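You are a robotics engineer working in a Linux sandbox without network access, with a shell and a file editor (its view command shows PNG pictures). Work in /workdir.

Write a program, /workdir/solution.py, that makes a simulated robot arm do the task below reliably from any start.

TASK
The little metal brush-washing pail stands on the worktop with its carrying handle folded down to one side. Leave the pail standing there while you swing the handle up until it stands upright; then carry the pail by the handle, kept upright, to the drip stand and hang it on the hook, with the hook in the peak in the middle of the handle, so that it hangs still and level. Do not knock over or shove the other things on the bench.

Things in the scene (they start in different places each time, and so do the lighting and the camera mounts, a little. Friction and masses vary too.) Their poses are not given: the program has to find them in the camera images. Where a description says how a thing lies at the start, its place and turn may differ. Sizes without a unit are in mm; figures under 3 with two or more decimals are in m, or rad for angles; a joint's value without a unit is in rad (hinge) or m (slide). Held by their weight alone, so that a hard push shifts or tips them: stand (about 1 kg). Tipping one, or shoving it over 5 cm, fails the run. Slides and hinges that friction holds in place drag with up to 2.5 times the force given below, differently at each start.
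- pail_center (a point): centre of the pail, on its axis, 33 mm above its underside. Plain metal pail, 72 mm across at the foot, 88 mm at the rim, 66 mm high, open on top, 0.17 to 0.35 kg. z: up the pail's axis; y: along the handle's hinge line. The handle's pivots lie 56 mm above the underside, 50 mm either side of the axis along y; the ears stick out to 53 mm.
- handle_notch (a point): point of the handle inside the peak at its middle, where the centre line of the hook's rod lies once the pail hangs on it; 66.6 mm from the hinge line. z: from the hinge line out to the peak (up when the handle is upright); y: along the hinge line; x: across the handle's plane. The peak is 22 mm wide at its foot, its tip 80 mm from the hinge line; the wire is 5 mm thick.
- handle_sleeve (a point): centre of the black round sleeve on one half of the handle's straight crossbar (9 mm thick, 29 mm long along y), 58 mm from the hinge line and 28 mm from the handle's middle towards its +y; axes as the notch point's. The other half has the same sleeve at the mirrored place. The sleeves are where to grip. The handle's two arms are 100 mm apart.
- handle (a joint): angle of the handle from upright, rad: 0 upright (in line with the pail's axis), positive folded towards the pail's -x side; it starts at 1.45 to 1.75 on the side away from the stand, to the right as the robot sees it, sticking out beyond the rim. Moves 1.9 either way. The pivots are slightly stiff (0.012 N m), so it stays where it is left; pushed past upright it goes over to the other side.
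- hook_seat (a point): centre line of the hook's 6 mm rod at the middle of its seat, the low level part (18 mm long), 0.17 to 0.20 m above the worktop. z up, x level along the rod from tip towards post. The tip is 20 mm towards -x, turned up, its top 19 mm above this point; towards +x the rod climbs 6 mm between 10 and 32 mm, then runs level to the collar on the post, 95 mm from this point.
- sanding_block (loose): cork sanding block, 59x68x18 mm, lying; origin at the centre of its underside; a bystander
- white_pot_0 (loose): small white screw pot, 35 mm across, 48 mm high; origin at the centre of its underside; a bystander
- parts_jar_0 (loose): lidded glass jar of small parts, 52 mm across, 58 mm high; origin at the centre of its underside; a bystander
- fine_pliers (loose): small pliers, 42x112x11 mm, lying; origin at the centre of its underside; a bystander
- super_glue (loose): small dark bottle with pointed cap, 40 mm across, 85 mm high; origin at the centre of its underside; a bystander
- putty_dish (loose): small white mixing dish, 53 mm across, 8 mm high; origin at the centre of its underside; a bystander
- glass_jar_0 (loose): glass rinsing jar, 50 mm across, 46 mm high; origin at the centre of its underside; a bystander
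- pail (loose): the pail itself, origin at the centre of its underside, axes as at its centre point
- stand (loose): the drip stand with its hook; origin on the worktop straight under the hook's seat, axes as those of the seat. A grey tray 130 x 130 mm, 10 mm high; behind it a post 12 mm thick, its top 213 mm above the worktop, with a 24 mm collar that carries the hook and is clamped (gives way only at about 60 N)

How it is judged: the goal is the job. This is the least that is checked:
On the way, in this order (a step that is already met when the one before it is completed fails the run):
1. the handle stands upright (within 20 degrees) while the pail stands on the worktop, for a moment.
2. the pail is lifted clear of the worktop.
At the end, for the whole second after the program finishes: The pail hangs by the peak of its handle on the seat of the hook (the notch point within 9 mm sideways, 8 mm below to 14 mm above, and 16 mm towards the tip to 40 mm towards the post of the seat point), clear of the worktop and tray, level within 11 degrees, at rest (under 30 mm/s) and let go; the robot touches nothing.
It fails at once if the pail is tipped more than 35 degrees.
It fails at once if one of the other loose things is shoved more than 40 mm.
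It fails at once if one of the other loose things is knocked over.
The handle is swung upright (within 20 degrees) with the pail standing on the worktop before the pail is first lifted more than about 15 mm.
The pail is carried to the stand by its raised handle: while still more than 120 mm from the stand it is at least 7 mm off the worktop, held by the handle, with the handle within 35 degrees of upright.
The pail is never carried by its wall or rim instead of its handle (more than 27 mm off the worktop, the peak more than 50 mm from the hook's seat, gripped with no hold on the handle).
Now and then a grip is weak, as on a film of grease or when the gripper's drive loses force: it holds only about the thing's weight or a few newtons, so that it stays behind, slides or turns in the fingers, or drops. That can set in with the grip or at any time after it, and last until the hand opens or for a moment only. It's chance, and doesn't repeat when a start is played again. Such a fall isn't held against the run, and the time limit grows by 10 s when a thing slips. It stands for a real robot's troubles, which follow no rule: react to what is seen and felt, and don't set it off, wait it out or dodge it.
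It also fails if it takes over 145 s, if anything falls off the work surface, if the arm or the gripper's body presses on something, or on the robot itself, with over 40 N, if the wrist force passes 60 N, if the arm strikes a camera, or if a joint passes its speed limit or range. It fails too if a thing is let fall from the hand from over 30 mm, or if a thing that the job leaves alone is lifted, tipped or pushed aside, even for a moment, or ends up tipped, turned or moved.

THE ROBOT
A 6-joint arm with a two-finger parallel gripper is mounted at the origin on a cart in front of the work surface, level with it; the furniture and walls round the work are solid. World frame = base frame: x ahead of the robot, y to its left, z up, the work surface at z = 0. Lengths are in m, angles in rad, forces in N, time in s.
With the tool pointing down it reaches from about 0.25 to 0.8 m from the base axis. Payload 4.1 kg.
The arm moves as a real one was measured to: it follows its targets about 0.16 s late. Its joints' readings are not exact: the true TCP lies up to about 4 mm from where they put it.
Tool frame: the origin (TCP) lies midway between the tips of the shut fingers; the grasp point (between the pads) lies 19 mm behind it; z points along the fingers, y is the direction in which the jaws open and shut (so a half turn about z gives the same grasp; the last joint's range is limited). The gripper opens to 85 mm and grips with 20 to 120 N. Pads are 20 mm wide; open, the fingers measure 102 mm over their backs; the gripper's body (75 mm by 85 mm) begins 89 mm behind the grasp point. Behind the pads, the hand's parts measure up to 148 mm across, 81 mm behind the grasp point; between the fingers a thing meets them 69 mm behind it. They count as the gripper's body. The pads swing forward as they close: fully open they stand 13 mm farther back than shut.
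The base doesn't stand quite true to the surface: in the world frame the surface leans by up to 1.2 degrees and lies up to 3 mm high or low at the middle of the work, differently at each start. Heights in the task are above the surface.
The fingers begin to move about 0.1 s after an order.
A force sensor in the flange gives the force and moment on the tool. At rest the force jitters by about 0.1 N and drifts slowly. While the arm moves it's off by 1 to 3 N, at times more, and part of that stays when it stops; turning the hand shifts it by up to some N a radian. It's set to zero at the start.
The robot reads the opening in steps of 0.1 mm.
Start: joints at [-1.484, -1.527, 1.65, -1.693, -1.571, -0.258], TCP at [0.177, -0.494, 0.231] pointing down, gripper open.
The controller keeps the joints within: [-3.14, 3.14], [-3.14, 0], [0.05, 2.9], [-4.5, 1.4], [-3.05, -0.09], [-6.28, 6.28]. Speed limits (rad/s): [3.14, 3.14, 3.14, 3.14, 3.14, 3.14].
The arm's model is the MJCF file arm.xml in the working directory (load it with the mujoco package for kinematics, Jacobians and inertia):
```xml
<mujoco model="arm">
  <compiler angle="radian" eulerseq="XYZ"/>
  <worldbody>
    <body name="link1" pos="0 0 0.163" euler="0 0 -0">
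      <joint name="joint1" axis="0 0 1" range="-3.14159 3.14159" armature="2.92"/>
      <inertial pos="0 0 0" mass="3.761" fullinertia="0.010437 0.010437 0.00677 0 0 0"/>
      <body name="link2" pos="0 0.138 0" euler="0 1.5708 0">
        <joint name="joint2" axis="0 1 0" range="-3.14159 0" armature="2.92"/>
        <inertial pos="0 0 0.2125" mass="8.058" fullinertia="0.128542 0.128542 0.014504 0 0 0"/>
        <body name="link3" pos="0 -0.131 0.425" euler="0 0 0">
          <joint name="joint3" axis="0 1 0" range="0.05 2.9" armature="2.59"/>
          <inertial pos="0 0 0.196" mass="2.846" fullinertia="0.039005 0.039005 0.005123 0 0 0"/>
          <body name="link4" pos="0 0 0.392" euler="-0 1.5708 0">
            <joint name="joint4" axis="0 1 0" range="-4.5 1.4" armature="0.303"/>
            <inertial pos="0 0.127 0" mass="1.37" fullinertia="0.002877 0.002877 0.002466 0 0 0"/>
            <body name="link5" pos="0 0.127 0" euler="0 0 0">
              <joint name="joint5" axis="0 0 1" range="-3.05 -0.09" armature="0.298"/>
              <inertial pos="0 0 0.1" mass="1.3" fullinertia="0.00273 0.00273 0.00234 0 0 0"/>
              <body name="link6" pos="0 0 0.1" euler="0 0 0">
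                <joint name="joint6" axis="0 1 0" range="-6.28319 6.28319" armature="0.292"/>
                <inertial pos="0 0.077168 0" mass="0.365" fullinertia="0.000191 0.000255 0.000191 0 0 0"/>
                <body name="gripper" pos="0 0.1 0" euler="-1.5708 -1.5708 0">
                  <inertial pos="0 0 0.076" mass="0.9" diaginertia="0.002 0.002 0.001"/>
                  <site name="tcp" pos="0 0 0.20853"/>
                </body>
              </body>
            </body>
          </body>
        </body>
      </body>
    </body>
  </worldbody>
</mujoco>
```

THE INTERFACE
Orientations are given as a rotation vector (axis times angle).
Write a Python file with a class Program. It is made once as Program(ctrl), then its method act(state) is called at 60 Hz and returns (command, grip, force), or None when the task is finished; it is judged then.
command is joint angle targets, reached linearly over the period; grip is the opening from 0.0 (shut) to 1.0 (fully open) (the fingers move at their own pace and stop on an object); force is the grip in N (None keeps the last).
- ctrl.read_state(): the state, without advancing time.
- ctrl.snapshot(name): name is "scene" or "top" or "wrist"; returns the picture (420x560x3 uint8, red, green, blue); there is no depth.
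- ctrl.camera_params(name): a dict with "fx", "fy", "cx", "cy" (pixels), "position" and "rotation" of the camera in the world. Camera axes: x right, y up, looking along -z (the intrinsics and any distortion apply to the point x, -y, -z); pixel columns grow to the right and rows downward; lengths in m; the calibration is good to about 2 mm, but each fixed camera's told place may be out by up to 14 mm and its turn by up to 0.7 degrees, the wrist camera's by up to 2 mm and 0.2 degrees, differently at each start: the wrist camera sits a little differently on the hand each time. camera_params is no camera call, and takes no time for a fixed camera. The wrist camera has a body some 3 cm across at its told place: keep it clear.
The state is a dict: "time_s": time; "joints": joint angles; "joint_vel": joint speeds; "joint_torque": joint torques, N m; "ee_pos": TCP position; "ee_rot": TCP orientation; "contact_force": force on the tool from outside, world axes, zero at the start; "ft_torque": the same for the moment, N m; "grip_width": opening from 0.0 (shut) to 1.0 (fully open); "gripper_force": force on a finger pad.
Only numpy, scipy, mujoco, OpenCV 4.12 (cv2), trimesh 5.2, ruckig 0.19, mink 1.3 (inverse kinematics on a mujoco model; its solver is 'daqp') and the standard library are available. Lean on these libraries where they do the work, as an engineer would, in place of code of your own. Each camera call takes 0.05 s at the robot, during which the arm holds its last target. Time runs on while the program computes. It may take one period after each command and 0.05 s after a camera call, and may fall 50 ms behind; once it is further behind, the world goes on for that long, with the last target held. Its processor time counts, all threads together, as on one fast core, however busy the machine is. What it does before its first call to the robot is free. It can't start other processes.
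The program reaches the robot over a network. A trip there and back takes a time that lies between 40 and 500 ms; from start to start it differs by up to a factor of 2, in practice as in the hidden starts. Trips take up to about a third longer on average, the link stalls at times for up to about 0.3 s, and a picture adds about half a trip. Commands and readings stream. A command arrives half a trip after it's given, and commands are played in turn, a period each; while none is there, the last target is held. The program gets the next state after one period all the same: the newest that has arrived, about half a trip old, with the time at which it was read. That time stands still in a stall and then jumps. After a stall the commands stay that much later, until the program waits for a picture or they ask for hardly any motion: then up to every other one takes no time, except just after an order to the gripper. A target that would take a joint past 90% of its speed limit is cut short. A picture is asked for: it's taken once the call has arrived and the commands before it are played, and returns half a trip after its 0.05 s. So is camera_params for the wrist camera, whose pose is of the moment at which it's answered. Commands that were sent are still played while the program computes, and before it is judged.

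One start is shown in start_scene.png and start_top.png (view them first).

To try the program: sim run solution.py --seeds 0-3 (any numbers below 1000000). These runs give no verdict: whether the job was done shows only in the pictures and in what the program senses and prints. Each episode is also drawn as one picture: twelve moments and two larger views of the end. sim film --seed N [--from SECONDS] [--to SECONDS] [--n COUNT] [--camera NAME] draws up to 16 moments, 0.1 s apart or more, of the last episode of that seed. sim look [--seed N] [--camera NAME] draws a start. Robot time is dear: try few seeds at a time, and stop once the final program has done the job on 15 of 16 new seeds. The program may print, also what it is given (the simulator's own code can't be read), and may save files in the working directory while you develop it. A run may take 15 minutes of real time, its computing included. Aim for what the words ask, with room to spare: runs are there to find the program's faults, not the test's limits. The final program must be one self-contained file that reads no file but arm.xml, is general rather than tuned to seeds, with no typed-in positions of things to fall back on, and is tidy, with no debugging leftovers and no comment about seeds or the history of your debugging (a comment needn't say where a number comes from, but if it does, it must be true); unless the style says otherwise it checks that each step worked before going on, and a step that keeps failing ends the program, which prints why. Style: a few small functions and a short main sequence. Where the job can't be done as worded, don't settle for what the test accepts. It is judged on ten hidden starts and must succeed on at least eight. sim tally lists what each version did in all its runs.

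View /workdir/start_scene.png

View /workdir/start_top.png

```bash
cd /workdir; ls -la; cat arm.xml | head -5; sim --help; sim run --help; sim film --help; sim look --help; nproc; python -V
```

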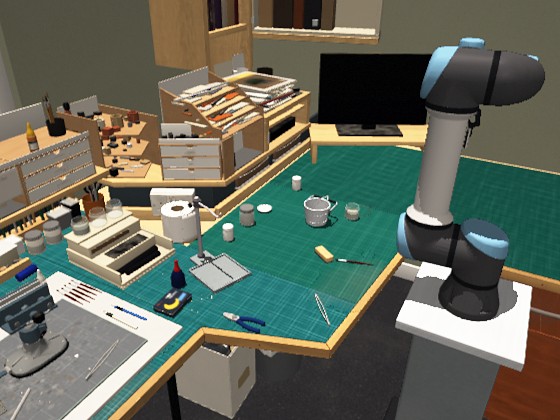

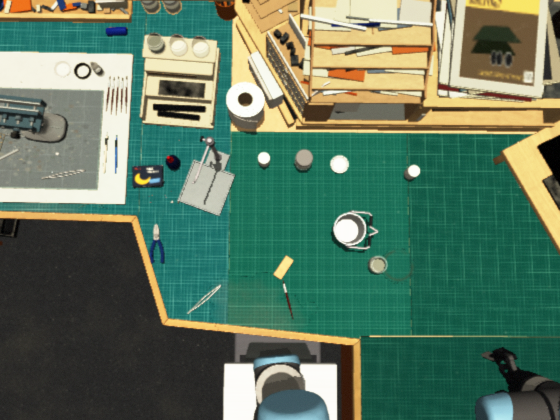

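```text
total 740
drwxr-xr-x  3 agent agent   4096 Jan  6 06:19 .
drwxr-xr-x 23 root  root    4096 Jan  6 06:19 ..
-rw-r--r--  1 agent agent   1909 Jan  1  1970 arm.xml
drwxr-xr-x  2 agent agent   4096 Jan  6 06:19 pics
-rw-r--r--  1 agent agent 374568 Jan  1  1970 start_scene.png
-rw-r--r--  1 agent agent 362453 Jan  1  1970 start_top.png
<mujoco model="arm">
  <compiler angle="radian" eulerseq="XYZ"/>
  <worldbody>
    <body name="link1" pos="0 0 0.163" euler="0 0 -0">
      <joint name="joint1" axis="0 0 1" range="-3.14159 3.14159" armature="2.92"/>
usage: sim [-h] {run,look,film,tally} ...

positional arguments:
  {run,look,film,tally}

options:
  -h, --help            show this help message and exit
usage: sim run [-h] [--seeds SEEDS] [--film] program

positional arguments:
  program

options:
  -h, --help     show this help message and exit
  --seeds SEEDS
  --film
usage: sim film [-h] [--seed SEED] [--from START] [--to STOP] [--n N]
                [--camera CAMERA]

options:
  -h, --help       show this help message and exit
  --seed SEED
  --from START
  --to STOP
  --n N
  --camera CAMERA
usage: sim look [-h] [--seed SEED] [--camera CAMERA]

options:
  -h, --help       show this help message and exit
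  --seed SEED
  --camera CAMERA
4
Python 3.13.15
```

```bash
cd /workdir; for s in 1 2 3; do sim look --seed $s --camera top; done; sim look --seed 1 --camera wrist; sim look --seed 1; ls pics
cat > probe.py <<'E'
import numpy as np, cv2, pickle, time
class Program:
    def __init__(s, ctrl):
        s.c=ctrl
        st=ctrl.read_state(); print(st)
        for n in ["scene","top","wrist"]:
            print(n, ctrl.camera_params(n))
    def act(s, st):
        return None
E
sim run probe.py --seeds 0
```

```text
picture: /workdir/pics/look_1.png
picture: /workdir/pics/look_2.png
picture: /workdir/pics/look_3.png
picture: /workdir/pics/look_4.png
picture: /workdir/pics/look_5.png
look_1.png
look_2.png
look_3.png
look_4.png
look_5.png
seed 0: ran (1.62 s)
  peaks (forces smoothed over 0.04 s; joint_speed as a share of its limit): {'wrist_N': 0.02, 'joint_speed': 0.0}
  printed:
    {'time_s': 0.0, 'joints': array([-1.4841  , -1.527096,  1.649604, -1.6932  , -1.5708  , -0.258108]), 'joint_vel': array([ 0.00114223, -0.00020643, -0.00111646, -0.00116844, -0.00053468,
           -0.00019495]), 'joint_torque': array([-1.66654614e-01, -2.41917346e+01, -2.30193915e+01, -2.56543063e+00,
           -5.17402880e-03,  9.32531627e-03]), 'ee_pos': array([ 0.17744725, -0.49408753,  0.23115472]), 'ee_rot': array([-2.56953334e+00,  1.80737826e+00,  1.09944806e-04]), 'contact_force': array([0., 0., 0.]), 'ft_torque': array([-7.65244526e-05, -1.07672350e-03,  6.51321240e-04]), 'gripper_force': 0.0, 'grip_width': 0.9995316159250586}
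    scene {'fx': 470.4529107589033, 'fy': 470.4529107589033, 'cx': 271.7104364183612, 'cy': 205.02776335961295, 'position': array([-2.63294486e-04,  1.08397421e+00,  8.54401557e-01]), 'rotation': array([ 0.34299216, -1.34805854, -2.38412719])}
    top {'fx': 491.80928082545717, 'fy': 491.80928082545717, 'cx': 277.1827486509647, 'cy': 207.30249427516634, 'position': array([0.44945499, 0.01534119, 1.44823418]), 'rotation': array([ 0.09555552, -0.08036509, -1.572576  ])}
    wrist {'fx': 404.77296182306367, 'fy': 404.77296182306367, 'cx': 281.4999798212497, 'cy': 213.52779517302153, 'position': array([ 0.19944296, -0.57198939,  0.42003227]), 'rotation': array([-0.06492903,  0.37673019, -2.77308797])}
1 run
```

```bash
cd /workdir; python -c "
import cv2,numpy as np
I=[cv2.imread(f'pics/look_{i}.png') for i in range(1,6)]
print([i.shape for i in I])
I.append(I[0]*0)
cv2.imwrite('m.png',np.vstack([np.hstack(I[:3]),np.hstack(I[3:])]))"; ls pics
```

View /workdir/m.png

```text
[(420, 560, 3), (420, 560, 3), (420, 560, 3), (420, 560, 3), (420, 560, 3)]
look_1.png
look_2.png
look_3.png
look_4.png
look_5.png
```

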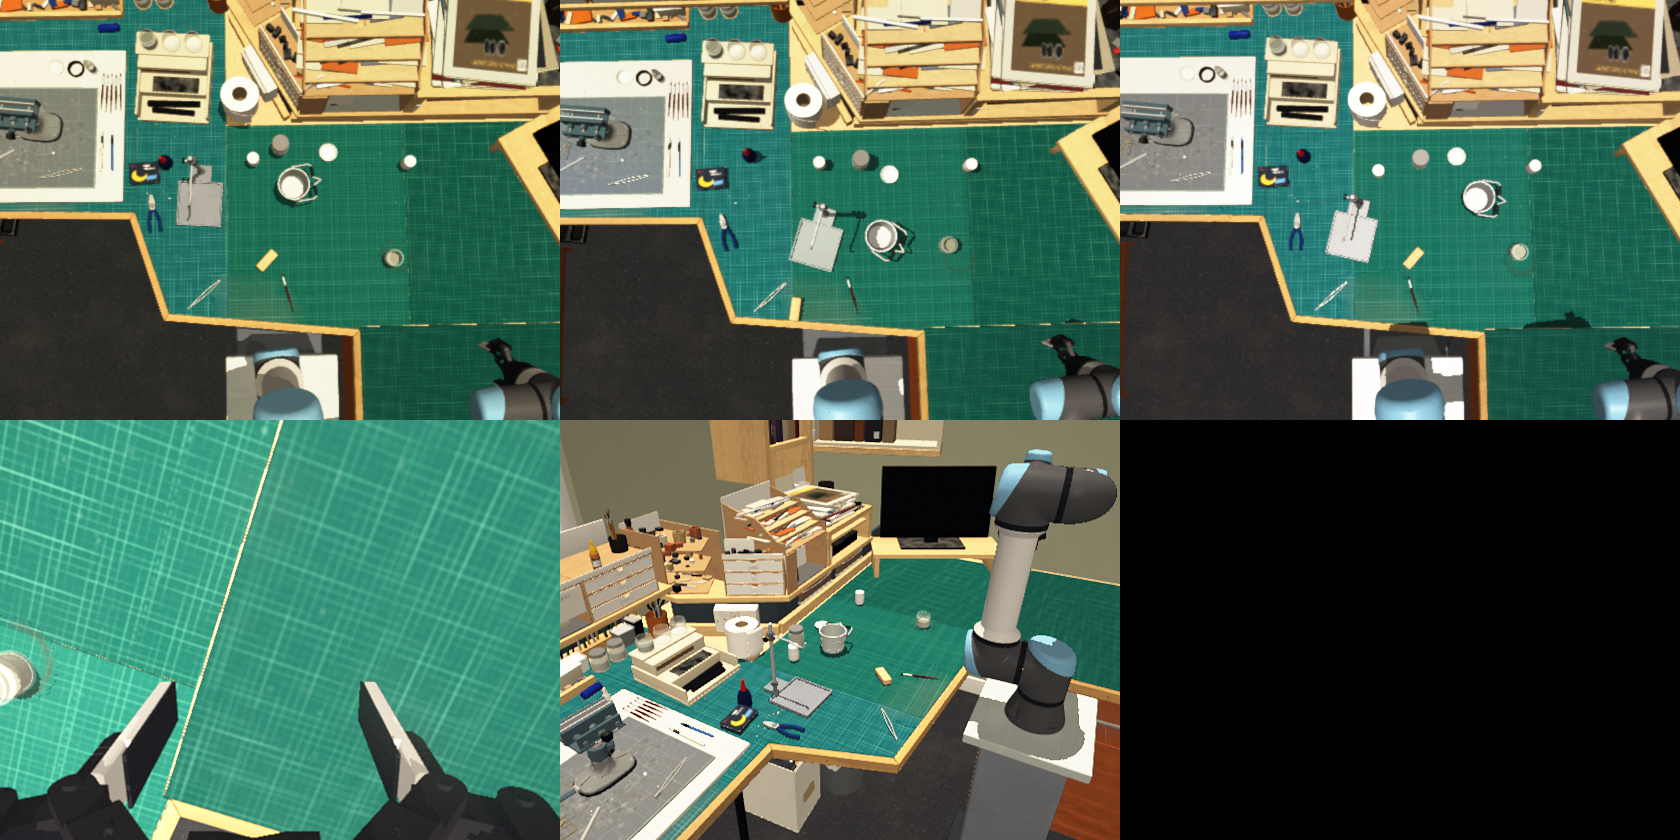

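```bash
cd /workdir; for s in 4 5 6 7 8 9 10 11 12 13 14 15; do sim look --seed $s --camera top; done >/dev/null; python -c "
import cv2,numpy as np
I=[cv2.resize(cv2.imread(f'pics/look_{i}.png')[110:330,130:440],None,fx=1.6,fy=1.6,interpolation=cv2.INTER_CUBIC) for i in range(6,18)]
cv2.imwrite('m.png',np.vstack([np.hstack(I[k:k+4]) for k in (0,4,8)]))"
```

View /workdir/m.png

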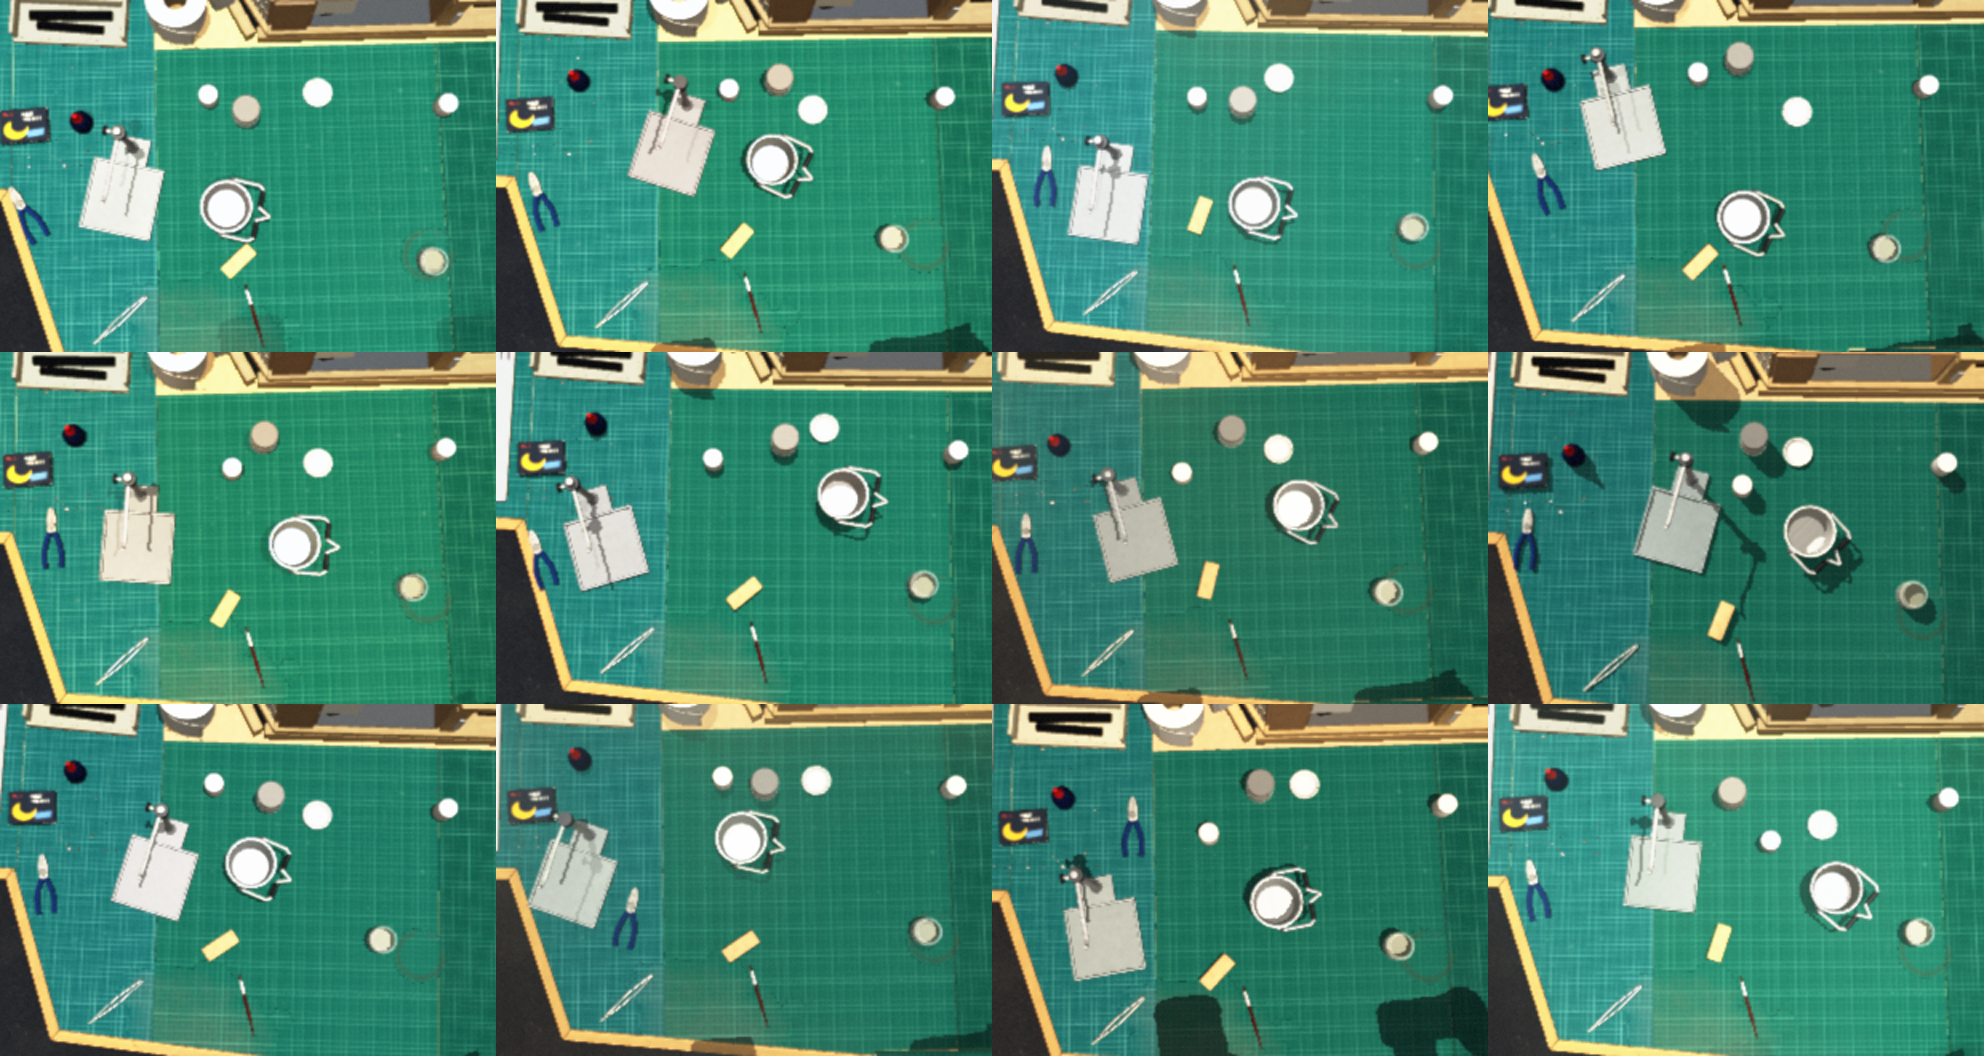

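```bash
cd /workdir; mkdir -p dev data; cat > dev/base.py <<'E'
import cv2
import mink
import mujoco
import numpy as np
from scipy.spatial.transform import Rotation as Rot, Slerp

DT = 1 / 60
UP = np.array([0.0, 0.0, 1.0])

def rot(axis, a):
    return Rot.from_euler(axis, a).as_matrix()

class View:
    def __init__(self, image, params):
        self.image = image
        self.f = np.array([params["fx"], params["fy"]])
        self.c = np.array([params["cx"], params["cy"]])
        self.pos = np.array(params["position"])
        self.rot = Rot.from_rotvec(params["rotation"]).as_matrix() * [1, -1, -1]
    def project(self, pts):
        p = (pts - self.pos) @ self.rot
        return p[..., :2] / p[..., 2:] * self.f + self.c
    def back(self, uv, z):
        d = self.rot @ np.r_[(np.array(uv) - self.c) / self.f, 1]
        return self.pos + d * (z - self.pos[2]) / d[2]

def not_mat(image):
    r, g, b = np.moveaxis(image.astype(np.float32), -1, 0)
    return np.clip((r / (g + 4) - 0.55) / 0.25, 0, 1) * np.clip((b / (r + 4) - 0.62) / 0.12, 0, 1)

CELL = 0.003
def plan(view, z):
    x, y = np.meshgrid(np.arange(0.2, 0.76, CELL), np.arange(-0.4, 0.48, CELL), indexing="ij")
    pts = np.stack([x, y, np.full_like(x, z)], -1)
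    uv = view.project(pts).astype(np.float32)
    return cv2.remap(not_mat(view.image), uv, None, cv2.INTER_LINEAR), pts

def coarse(view):
    u, v = np.meshgrid(*[np.arange(-40, 41) * CELL] * 2, indexing="ij")
    m, pts = plan(view, 0.06)
    r = np.hypot(u, v)
    k = (r < 0.044) / np.sum(r < 0.044) - ((r > 0.052) & (r < 0.068)) / np.sum((r > 0.052) & (r < 0.068))
    s = cv2.filter2D(m, -1, k, borderType=cv2.BORDER_CONSTANT)
    m2, pts2 = plan(view, 0.01)
    best = []
    for yaw in np.radians(np.arange(-42, 43, 3)):
        a, b = u * np.cos(yaw) + v * np.sin(yaw), v * np.cos(yaw) - u * np.sin(yaw)
        d = np.maximum(abs(a), abs(b))
        ins, out = d < 0.064, (d > 0.068) & (d < 0.085)
        t = cv2.filter2D(m2, -1, ins / ins.sum() - out / out.sum(), borderType=cv2.BORDER_CONSTANT)
        best.append((t.max(), *pts2.reshape(-1, 3)[t.argmax(), :2], yaw))
    st = max(best)
    s[np.hypot(pts[..., 0] - st[1], pts[..., 1] - st[2]) < 0.1] = 0
    return (s.max(), *pts.reshape(-1, 3)[s.argmax(), :2]), st
E
cat > dev/t1.py <<'E'
import sys; sys.path.insert(0,'dev')
from base import *
P={'fx': 491.80928082545717, 'fy': 491.80928082545717, 'cx': 277.1827486509647, 'cy': 207.30249427516634, 'position': [0.44945499, 0.01534119, 1.44823418], 'rotation': [ 0.09555552, -0.08036509, -1.572576  ]}
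O=[]
for i in [1,2,3]+list(range(6,18)):
    im=cv2.imread(f'pics/look_{i}.png')[...,::-1]
    v=View(im,P); p,s=coarse(v); print(i,np.round(p,3),np.round(s,3))
    o=cv2.cvtColor((not_mat(im)*200).astype('u1'),cv2.COLOR_GRAY2BGR)
    cv2.circle(o,tuple(v.project(np.r_[p[1:],.06]).astype(int)),3,(0,0,255),-1)
    cv2.circle(o,tuple(v.project(np.r_[s[1:3],.01]).astype(int)),3,(255,0,0),-1)
    O.append(o[90:330,110:450])
cv2.imwrite('m.png',np.vstack([np.hstack(O[k:k+5]) for k in (0,5,10)]))
print(v.back((300,130),0))
Rt=Rot.from_rotvec([-2.56953334e+00,  1.80737826e+00,  1.09944806e-04]).as_matrix()
print(Rt.T@(np.array([ 0.19944296, -0.57198939,  0.42003227])-[ 0.17744725, -0.49408753,  0.23115472]), Rt, Rt.T@Rot.from_rotvec([-0.06492903,  0.37673019, -2.77308797]).as_matrix()*[1,-1,-1])
E
python dev/t1.py
```

View /workdir/m.png

```text
1 [ 0.862  0.674 -0.013] [ 0.877  0.623  0.26  -0.052]
2 [ 0.826  0.527 -0.091] [ 0.893  0.503  0.092 -0.262]
3 [ 0.828  0.638 -0.199] [ 0.895  0.527  0.164 -0.209]
6 [0.855 0.518 0.05 ] [ 0.878  0.533  0.239 -0.209]
7 [ 0.846  0.602 -0.04 ] [ 0.892  0.617  0.14  -0.314]
8 [ 0.843  0.521 -0.013] [ 0.886  0.524  0.248 -0.157]
9 [ 0.85   0.5   -0.001] [0.869 0.665 0.218 0.262]
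10 [ 0.848  0.542 -0.07 ] [ 0.888  0.542  0.212 -0.052]
11 [ 0.844  0.632 -0.166] [0.887 0.539 0.26  0.262]
12 [ 0.842  0.611 -0.094] [0.894 0.554 0.2   0.262]
13 [ 0.841  0.566 -0.121] [ 0.893  0.572  0.116 -0.262]
14 [0.846 0.602 0.005] [ 0.891  0.581  0.179 -0.314]
15 [0.843 0.647 0.017] [ 0.854  0.569  0.323 -0.314]
16 [ 0.859  0.533 -0.052] [0.871 0.467 0.254 0.157]
17 [ 0.855  0.557 -0.166] [ 0.893  0.587  0.143 -0.105]
[ 0.84656682 -0.04040704  0.        ]
[ 0.08073228  0.00562637 -0.1888859 ] [[ 3.38012524e-01 -9.41141612e-01 -1.26918998e-05]
 [-9.41141606e-01 -3.38012524e-01  1.03618239e-04]
 [-1.01809457e-04 -2.30793874e-05 -9.99999995e-01]] [[ 5.73423978e-04 -9.63809621e-01 -2.66590859e-01]
 [ 9.99999698e-01  6.92526169e-04 -3.52748701e-04]
 [ 5.24603738e-04 -2.66590576e-01  9.63809727e-01]]
```

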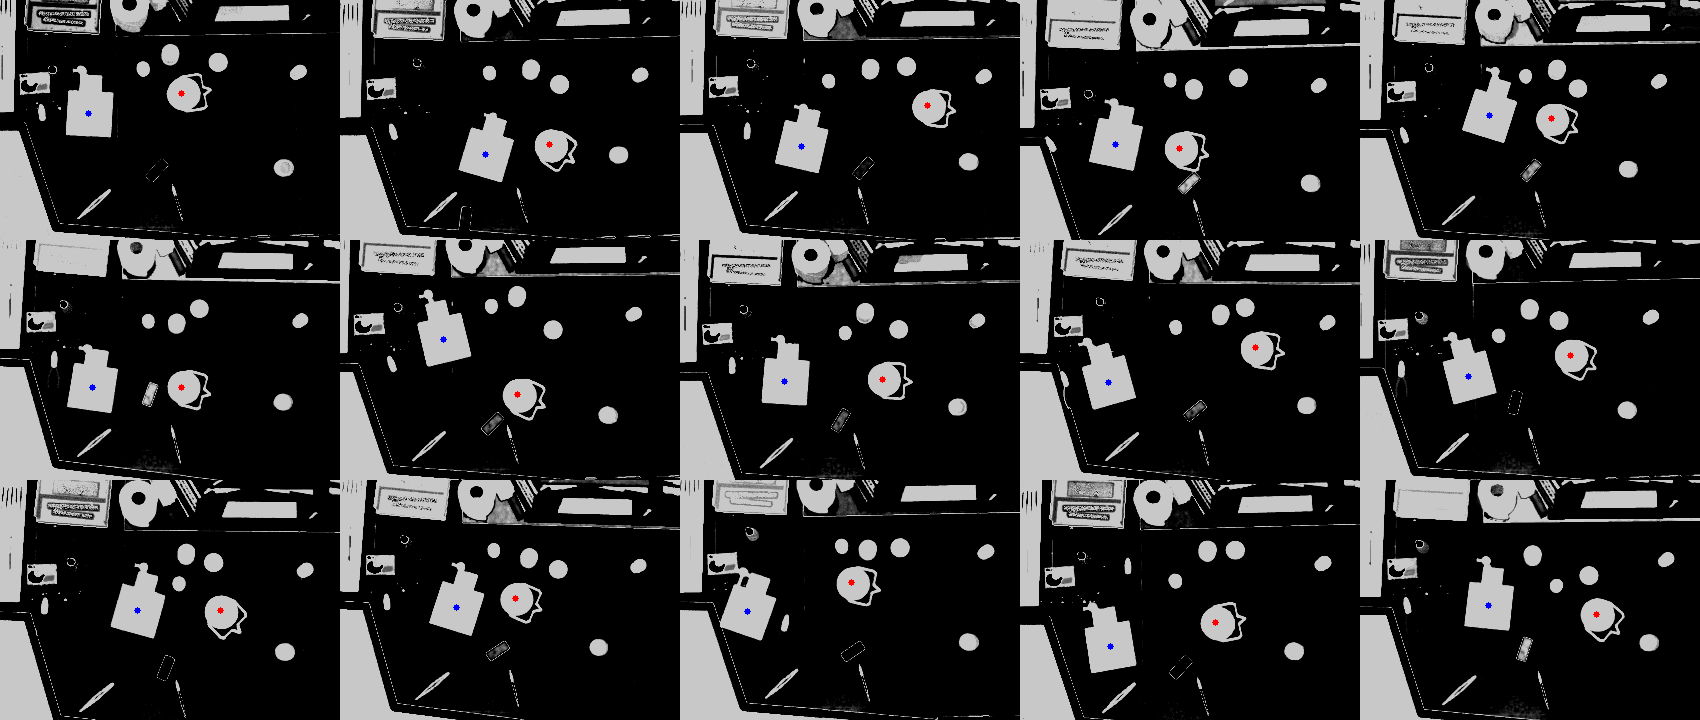

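```bash
cd /workdir; cat > dev/arm.py <<'E'
DOWN = np.diag([1.0, -1.0, -1.0])
class Arm:
    def __init__(self, ctrl):
        self.ctrl = ctrl
        model = mujoco.MjModel.from_xml_path("arm.xml")
        self.config = mink.Configuration(model)
        self.task = mink.FrameTask("tcp", "site", 1.0, 1.0)
        self.state = ctrl.read_state()
        self.config.update(self.state["joints"])
        p = self.config.get_transform_frame_to_world("tcp", "site")
        self.pos, self.rot = p.translation(), p.rotation().as_matrix()
        self.grip, self.force = 1.0, 60.0
    def step(self, pos, rot):
        self.pos, self.rot = pos, rot
        self.task.set_target(mink.SE3.from_rotation_and_translation(mink.SO3.from_matrix(rot), pos))
        for _ in range(2):
            self.config.integrate_inplace(mink.solve_ik(self.config, [self.task], 1.0, "daqp", 1e-6), 1.0)
        self.state = yield self.config.q.copy(), self.grip, self.force
    def wait(self, t):
        for _ in range(round(t / DT)):
            yield from self.step(self.pos, self.rot)
    def move(self, pos, rot, speed=0.25, turn=1.0):
        p0, r0 = self.pos, self.rot
        w = Rot.from_matrix(rot @ r0.T).as_rotvec()
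        n = int(max(np.linalg.norm(pos - p0) / speed, np.linalg.norm(w) / turn, 0.5) / DT)
        for t in np.arange(1, n + 1) / n:
            s = t**3 * (10 - 15 * t + 6 * t * t)
            yield from self.step(p0 + s * (pos - p0), Rot.from_rotvec(s * w).as_matrix() @ r0)
E
cat dev/base.py dev/arm.py > probe.py; cat >> probe.py <<'E'
import pickle, time
class Program:
    def __init__(s, ctrl):
        s.c=ctrl; s.arm=Arm(ctrl); s.g=s.main(); s.started=False
    def act(s, st):
        try:
            if not s.started: s.started=True; return next(s.g)
            return s.g.send(st)
        except StopIteration: return None
    def main(s):
        a=s.arm; c=s.c
        top=(c.snapshot('top'),c.camera_params('top')); sc=(c.snapshot('scene'),c.camera_params('scene'))
        p,st=coarse(View(*top)); print(p,st)
        D={'top':top,'scene':sc,'p':p,'st':st,'views':[]}
        yield from a.move(a.pos+[0.1,0.05,0.08],a.rot)
        for name,tg,yaw,tilt,dist in [('pail',np.r_[p[1:],.06],0,0,.19),('pail',np.r_[p[1:],.06],0,.55,.17),('pail',np.r_[p[1:],.06],0,-.3,.22),
              ('hook',np.r_[st[1:3],.185],st[3],.6,.13),('hook',np.r_[st[1:3],.185],st[3],0,.12),('hook',np.r_[st[1:3],.185],st[3],-.6,.13)]:
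            R=rot('z',yaw)@rot('x',tilt)@DOWN
            if name=='hook': tg=tg+rot('z',yaw)@[.03,0,0]
            yield from a.move(tg-R@[0.005,0,dist],R)
            yield from a.wait(.6)
            t0=a.state['time_s']
            im=c.snapshot('wrist'); cp=c.camera_params('wrist')
            yield from a.wait(.3)
            S=a.state; Rt=Rot.from_rotvec(S['ee_rot']).as_matrix()
            print(name,round(t0,2),round(S['time_s'],2),np.round((S['ee_pos']-a.pos)*1e3,2),np.round(Rt.T@(cp['position']-S['ee_pos'])*1e3,2),np.round(Rot.from_matrix(Rt.T@View(im,cp).rot).as_rotvec(degrees=True),3),S['contact_force'].round(2),S['joints'].round(2))
            D['views'].append((name,im,cp,S))
        pickle.dump(D,open('data/p_%d_%d.pkl'%(top[1]['position'][0]*1e4,top[1]['position'][1]*1e4),'wb'))
E
sim run probe.py --seeds 0-2; ls data pics
```

```text
seed 0: ran (19.29 s, 0.21 s of it while the program computed)
  peaks (forces smoothed over 0.04 s; joint_speed as a share of its limit): {'wrist_N': 3.23, 'joint_speed': 0.52}
  printed:
    (np.float32(0.85060096), np.float64(0.5480000000000003), np.float64(-0.01599999999999968)) (np.float32(0.88557166), np.float64(0.6710000000000005), np.float64(0.14900000000000047), np.float64(0.15707963267948966))
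    pail 4.26 5.41 [0. 0. 0.] [  80.73    5.63 -188.88] [-12.116 -12.156  89.367] [-6.37 -2.37 -0.53] [-0.28 -1.49  1.56 -1.64 -1.57 -0.28]
    pail 6.56 7.72 [ 0. -0.  0.] [  80.73    5.63 -188.88] [-12.116 -12.156  89.367] [-6.99 -2.19  1.47] [-0.68 -1.31  1.49 -1.38 -1.15 -0.76]
    pail 9.18 10.33 [-0.  0. -0.] [  80.73    5.63 -188.89] [-12.116 -12.156  89.367] [-6.4  -3.17 -1.09] [ 0.01 -1.45  1.5  -1.62 -1.87  0.01]
    hook 11.83 12.97 [0.   0.   0.01] [  80.73    5.63 -188.88] [-12.116 -12.156  89.368] [-6.34 -3.92  1.19] [-0.31 -0.95  0.78 -1.1  -1.04 -0.54]
    hook 14.17 15.32 [0.01 0.   0.01] [  80.73    5.63 -188.88] [-12.117 -12.156  89.367] [-6.93 -3.89 -0.13] [ 0.03 -1.04  0.82 -1.35 -1.57 -0.13]
    hook 16.49 17.66 [ 0. -0.  0.] [  80.73    5.62 -188.88] [-12.115 -12.156  89.367] [-6.39 -4.01 -2.38] [ 0.37 -0.88  0.69 -1.25 -2.16  0.25]
seed 1: ran (20.78 s, 0.17 s of it while the program computed)
  peaks (forces smoothed over 0.04 s; joint_speed as a share of its limit): {'wrist_N': 3.25, 'joint_speed': 0.63}
  printed:
    (np.float32(0.8606826), np.float64(0.6260000000000003), np.float64(-0.021999999999999686)) (np.float32(0.88625914), np.float64(0.5810000000000004), np.float64(0.24800000000000055), np.float64(-0.05235987755982989))
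    pail 4.58 5.92 [-0. -0.  0.] [  80.73    5.62 -188.89] [-12.115 -12.155  89.367] [ 1.23  3.83 -0.13] [-0.25 -1.3   1.33 -1.61 -1.57 -0.25]
    pail 7.07 8.4 [-0.   -0.01  0.  ] [  80.73    5.62 -188.88] [-12.116 -12.156  89.367] [1.23 2.82 0.47] [-0.61 -1.13  1.25 -1.35 -1.13 -0.69]
    pail 9.83 11.19 [0.   0.   0.01] [  80.73    5.63 -188.88] [-12.116 -12.157  89.367] [ 1.24  5.06 -0.98] [ 0.   -1.26  1.27 -1.58 -1.87  0.  ]
    hook 12.68 14.04 [0. 0. 0.] [  80.73    5.63 -188.89] [-12.116 -12.156  89.368] [1.43 2.57 0.49] [-0.23 -1.36  1.42 -1.5  -0.98 -0.21]
    hook 15.22 16.57 [-0.    0.01  0.01] [  80.74    5.63 -188.88] [-12.117 -12.156  89.367] [ 1.44  4.15 -0.61] [ 0.18 -1.2   1.07 -1.43 -1.57  0.23]
    hook 17.75 19.07 [0. 0. 0.] [  80.73    5.63 -188.88] [-12.116 -12.156  89.367] [ 1.91  5.93 -0.71] [ 0.5  -0.72  0.36 -0.87 -2.07  0.65]
seed 2: ran (18.46 s, 0.14 s of it while the program computed)
  peaks (forces smoothed over 0.04 s; joint_speed as a share of its limit): {'wrist_N': 3.24, 'joint_speed': 0.52}
  printed:
    (np.float32(0.8259089), np.float64(0.5090000000000003), np.float64(-0.09999999999999976)) (np.float32(0.88673335), np.float64(0.48800000000000027), np.float64(0.08600000000000041), np.float64(-0.3141592653589793))
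    pail 3.76 4.87 [0.   0.   0.01] [  80.73    5.63 -188.87] [-12.117 -12.157  89.367] [-0.15  0.9   0.81] [-0.46 -1.56  1.63 -1.65 -1.57 -0.46]
    pail 6.02 7.12 [ 0.   -0.    0.01] [  80.73    5.63 -188.88] [-12.116 -12.156  89.367] [0.01 1.28 0.38] [-0.83 -1.28  1.44 -1.3  -1.21 -0.91]
    pail 8.54 9.63 [-0.    0.    0.01] [  80.74    5.62 -188.88] [-12.116 -12.156  89.367] [ 0.17  0.56 -0.69] [-0.16 -1.58  1.65 -1.69 -1.87 -0.16]
    hook 11.17 12.26 [ 0. -0.  0.] [  80.73    5.63 -188.88] [-12.116 -12.156  89.367] [ 0.05 -0.25  0.94] [-0.64 -1.68  1.72 -1.4  -1.01 -0.39]
    hook 13.47 14.57 [ 0. -0.  0.] [  80.73    5.62 -188.88] [-12.116 -12.156  89.367] [ 0.01  0.31 -0.2 ] [-0.11 -1.55  1.48 -1.51 -1.57  0.2 ]
    hook 15.75 16.85 [0. 0. 0.] [  80.73    5.63 -188.88] [-12.116 -12.156  89.367] [-0.2   1.09 -0.38] [ 0.29 -1.16  1.08 -1.12 -2.05  0.69]
seed 0 drawn, picture: /workdir/pics/film_4_0.png
seed 1 drawn, picture: /workdir/pics/film_4_1.png
seed 2 drawn, picture: /workdir/pics/film_4_2.png
3 run
data:
p_4269_-79.pkl
p_4494_153.pkl
p_4626_253.pkl

pics:
film_4_0.png
film_4_1.png
film_4_2.png
look_1.png
look_10.png
look_11.png
look_12.png
look_13.png
look_14.png
look_15.png
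look_16.png
look_17.png
look_2.png
look_3.png
look_4.png
look_5.png
look_6.png
look_7.png
look_8.png
look_9.png
```

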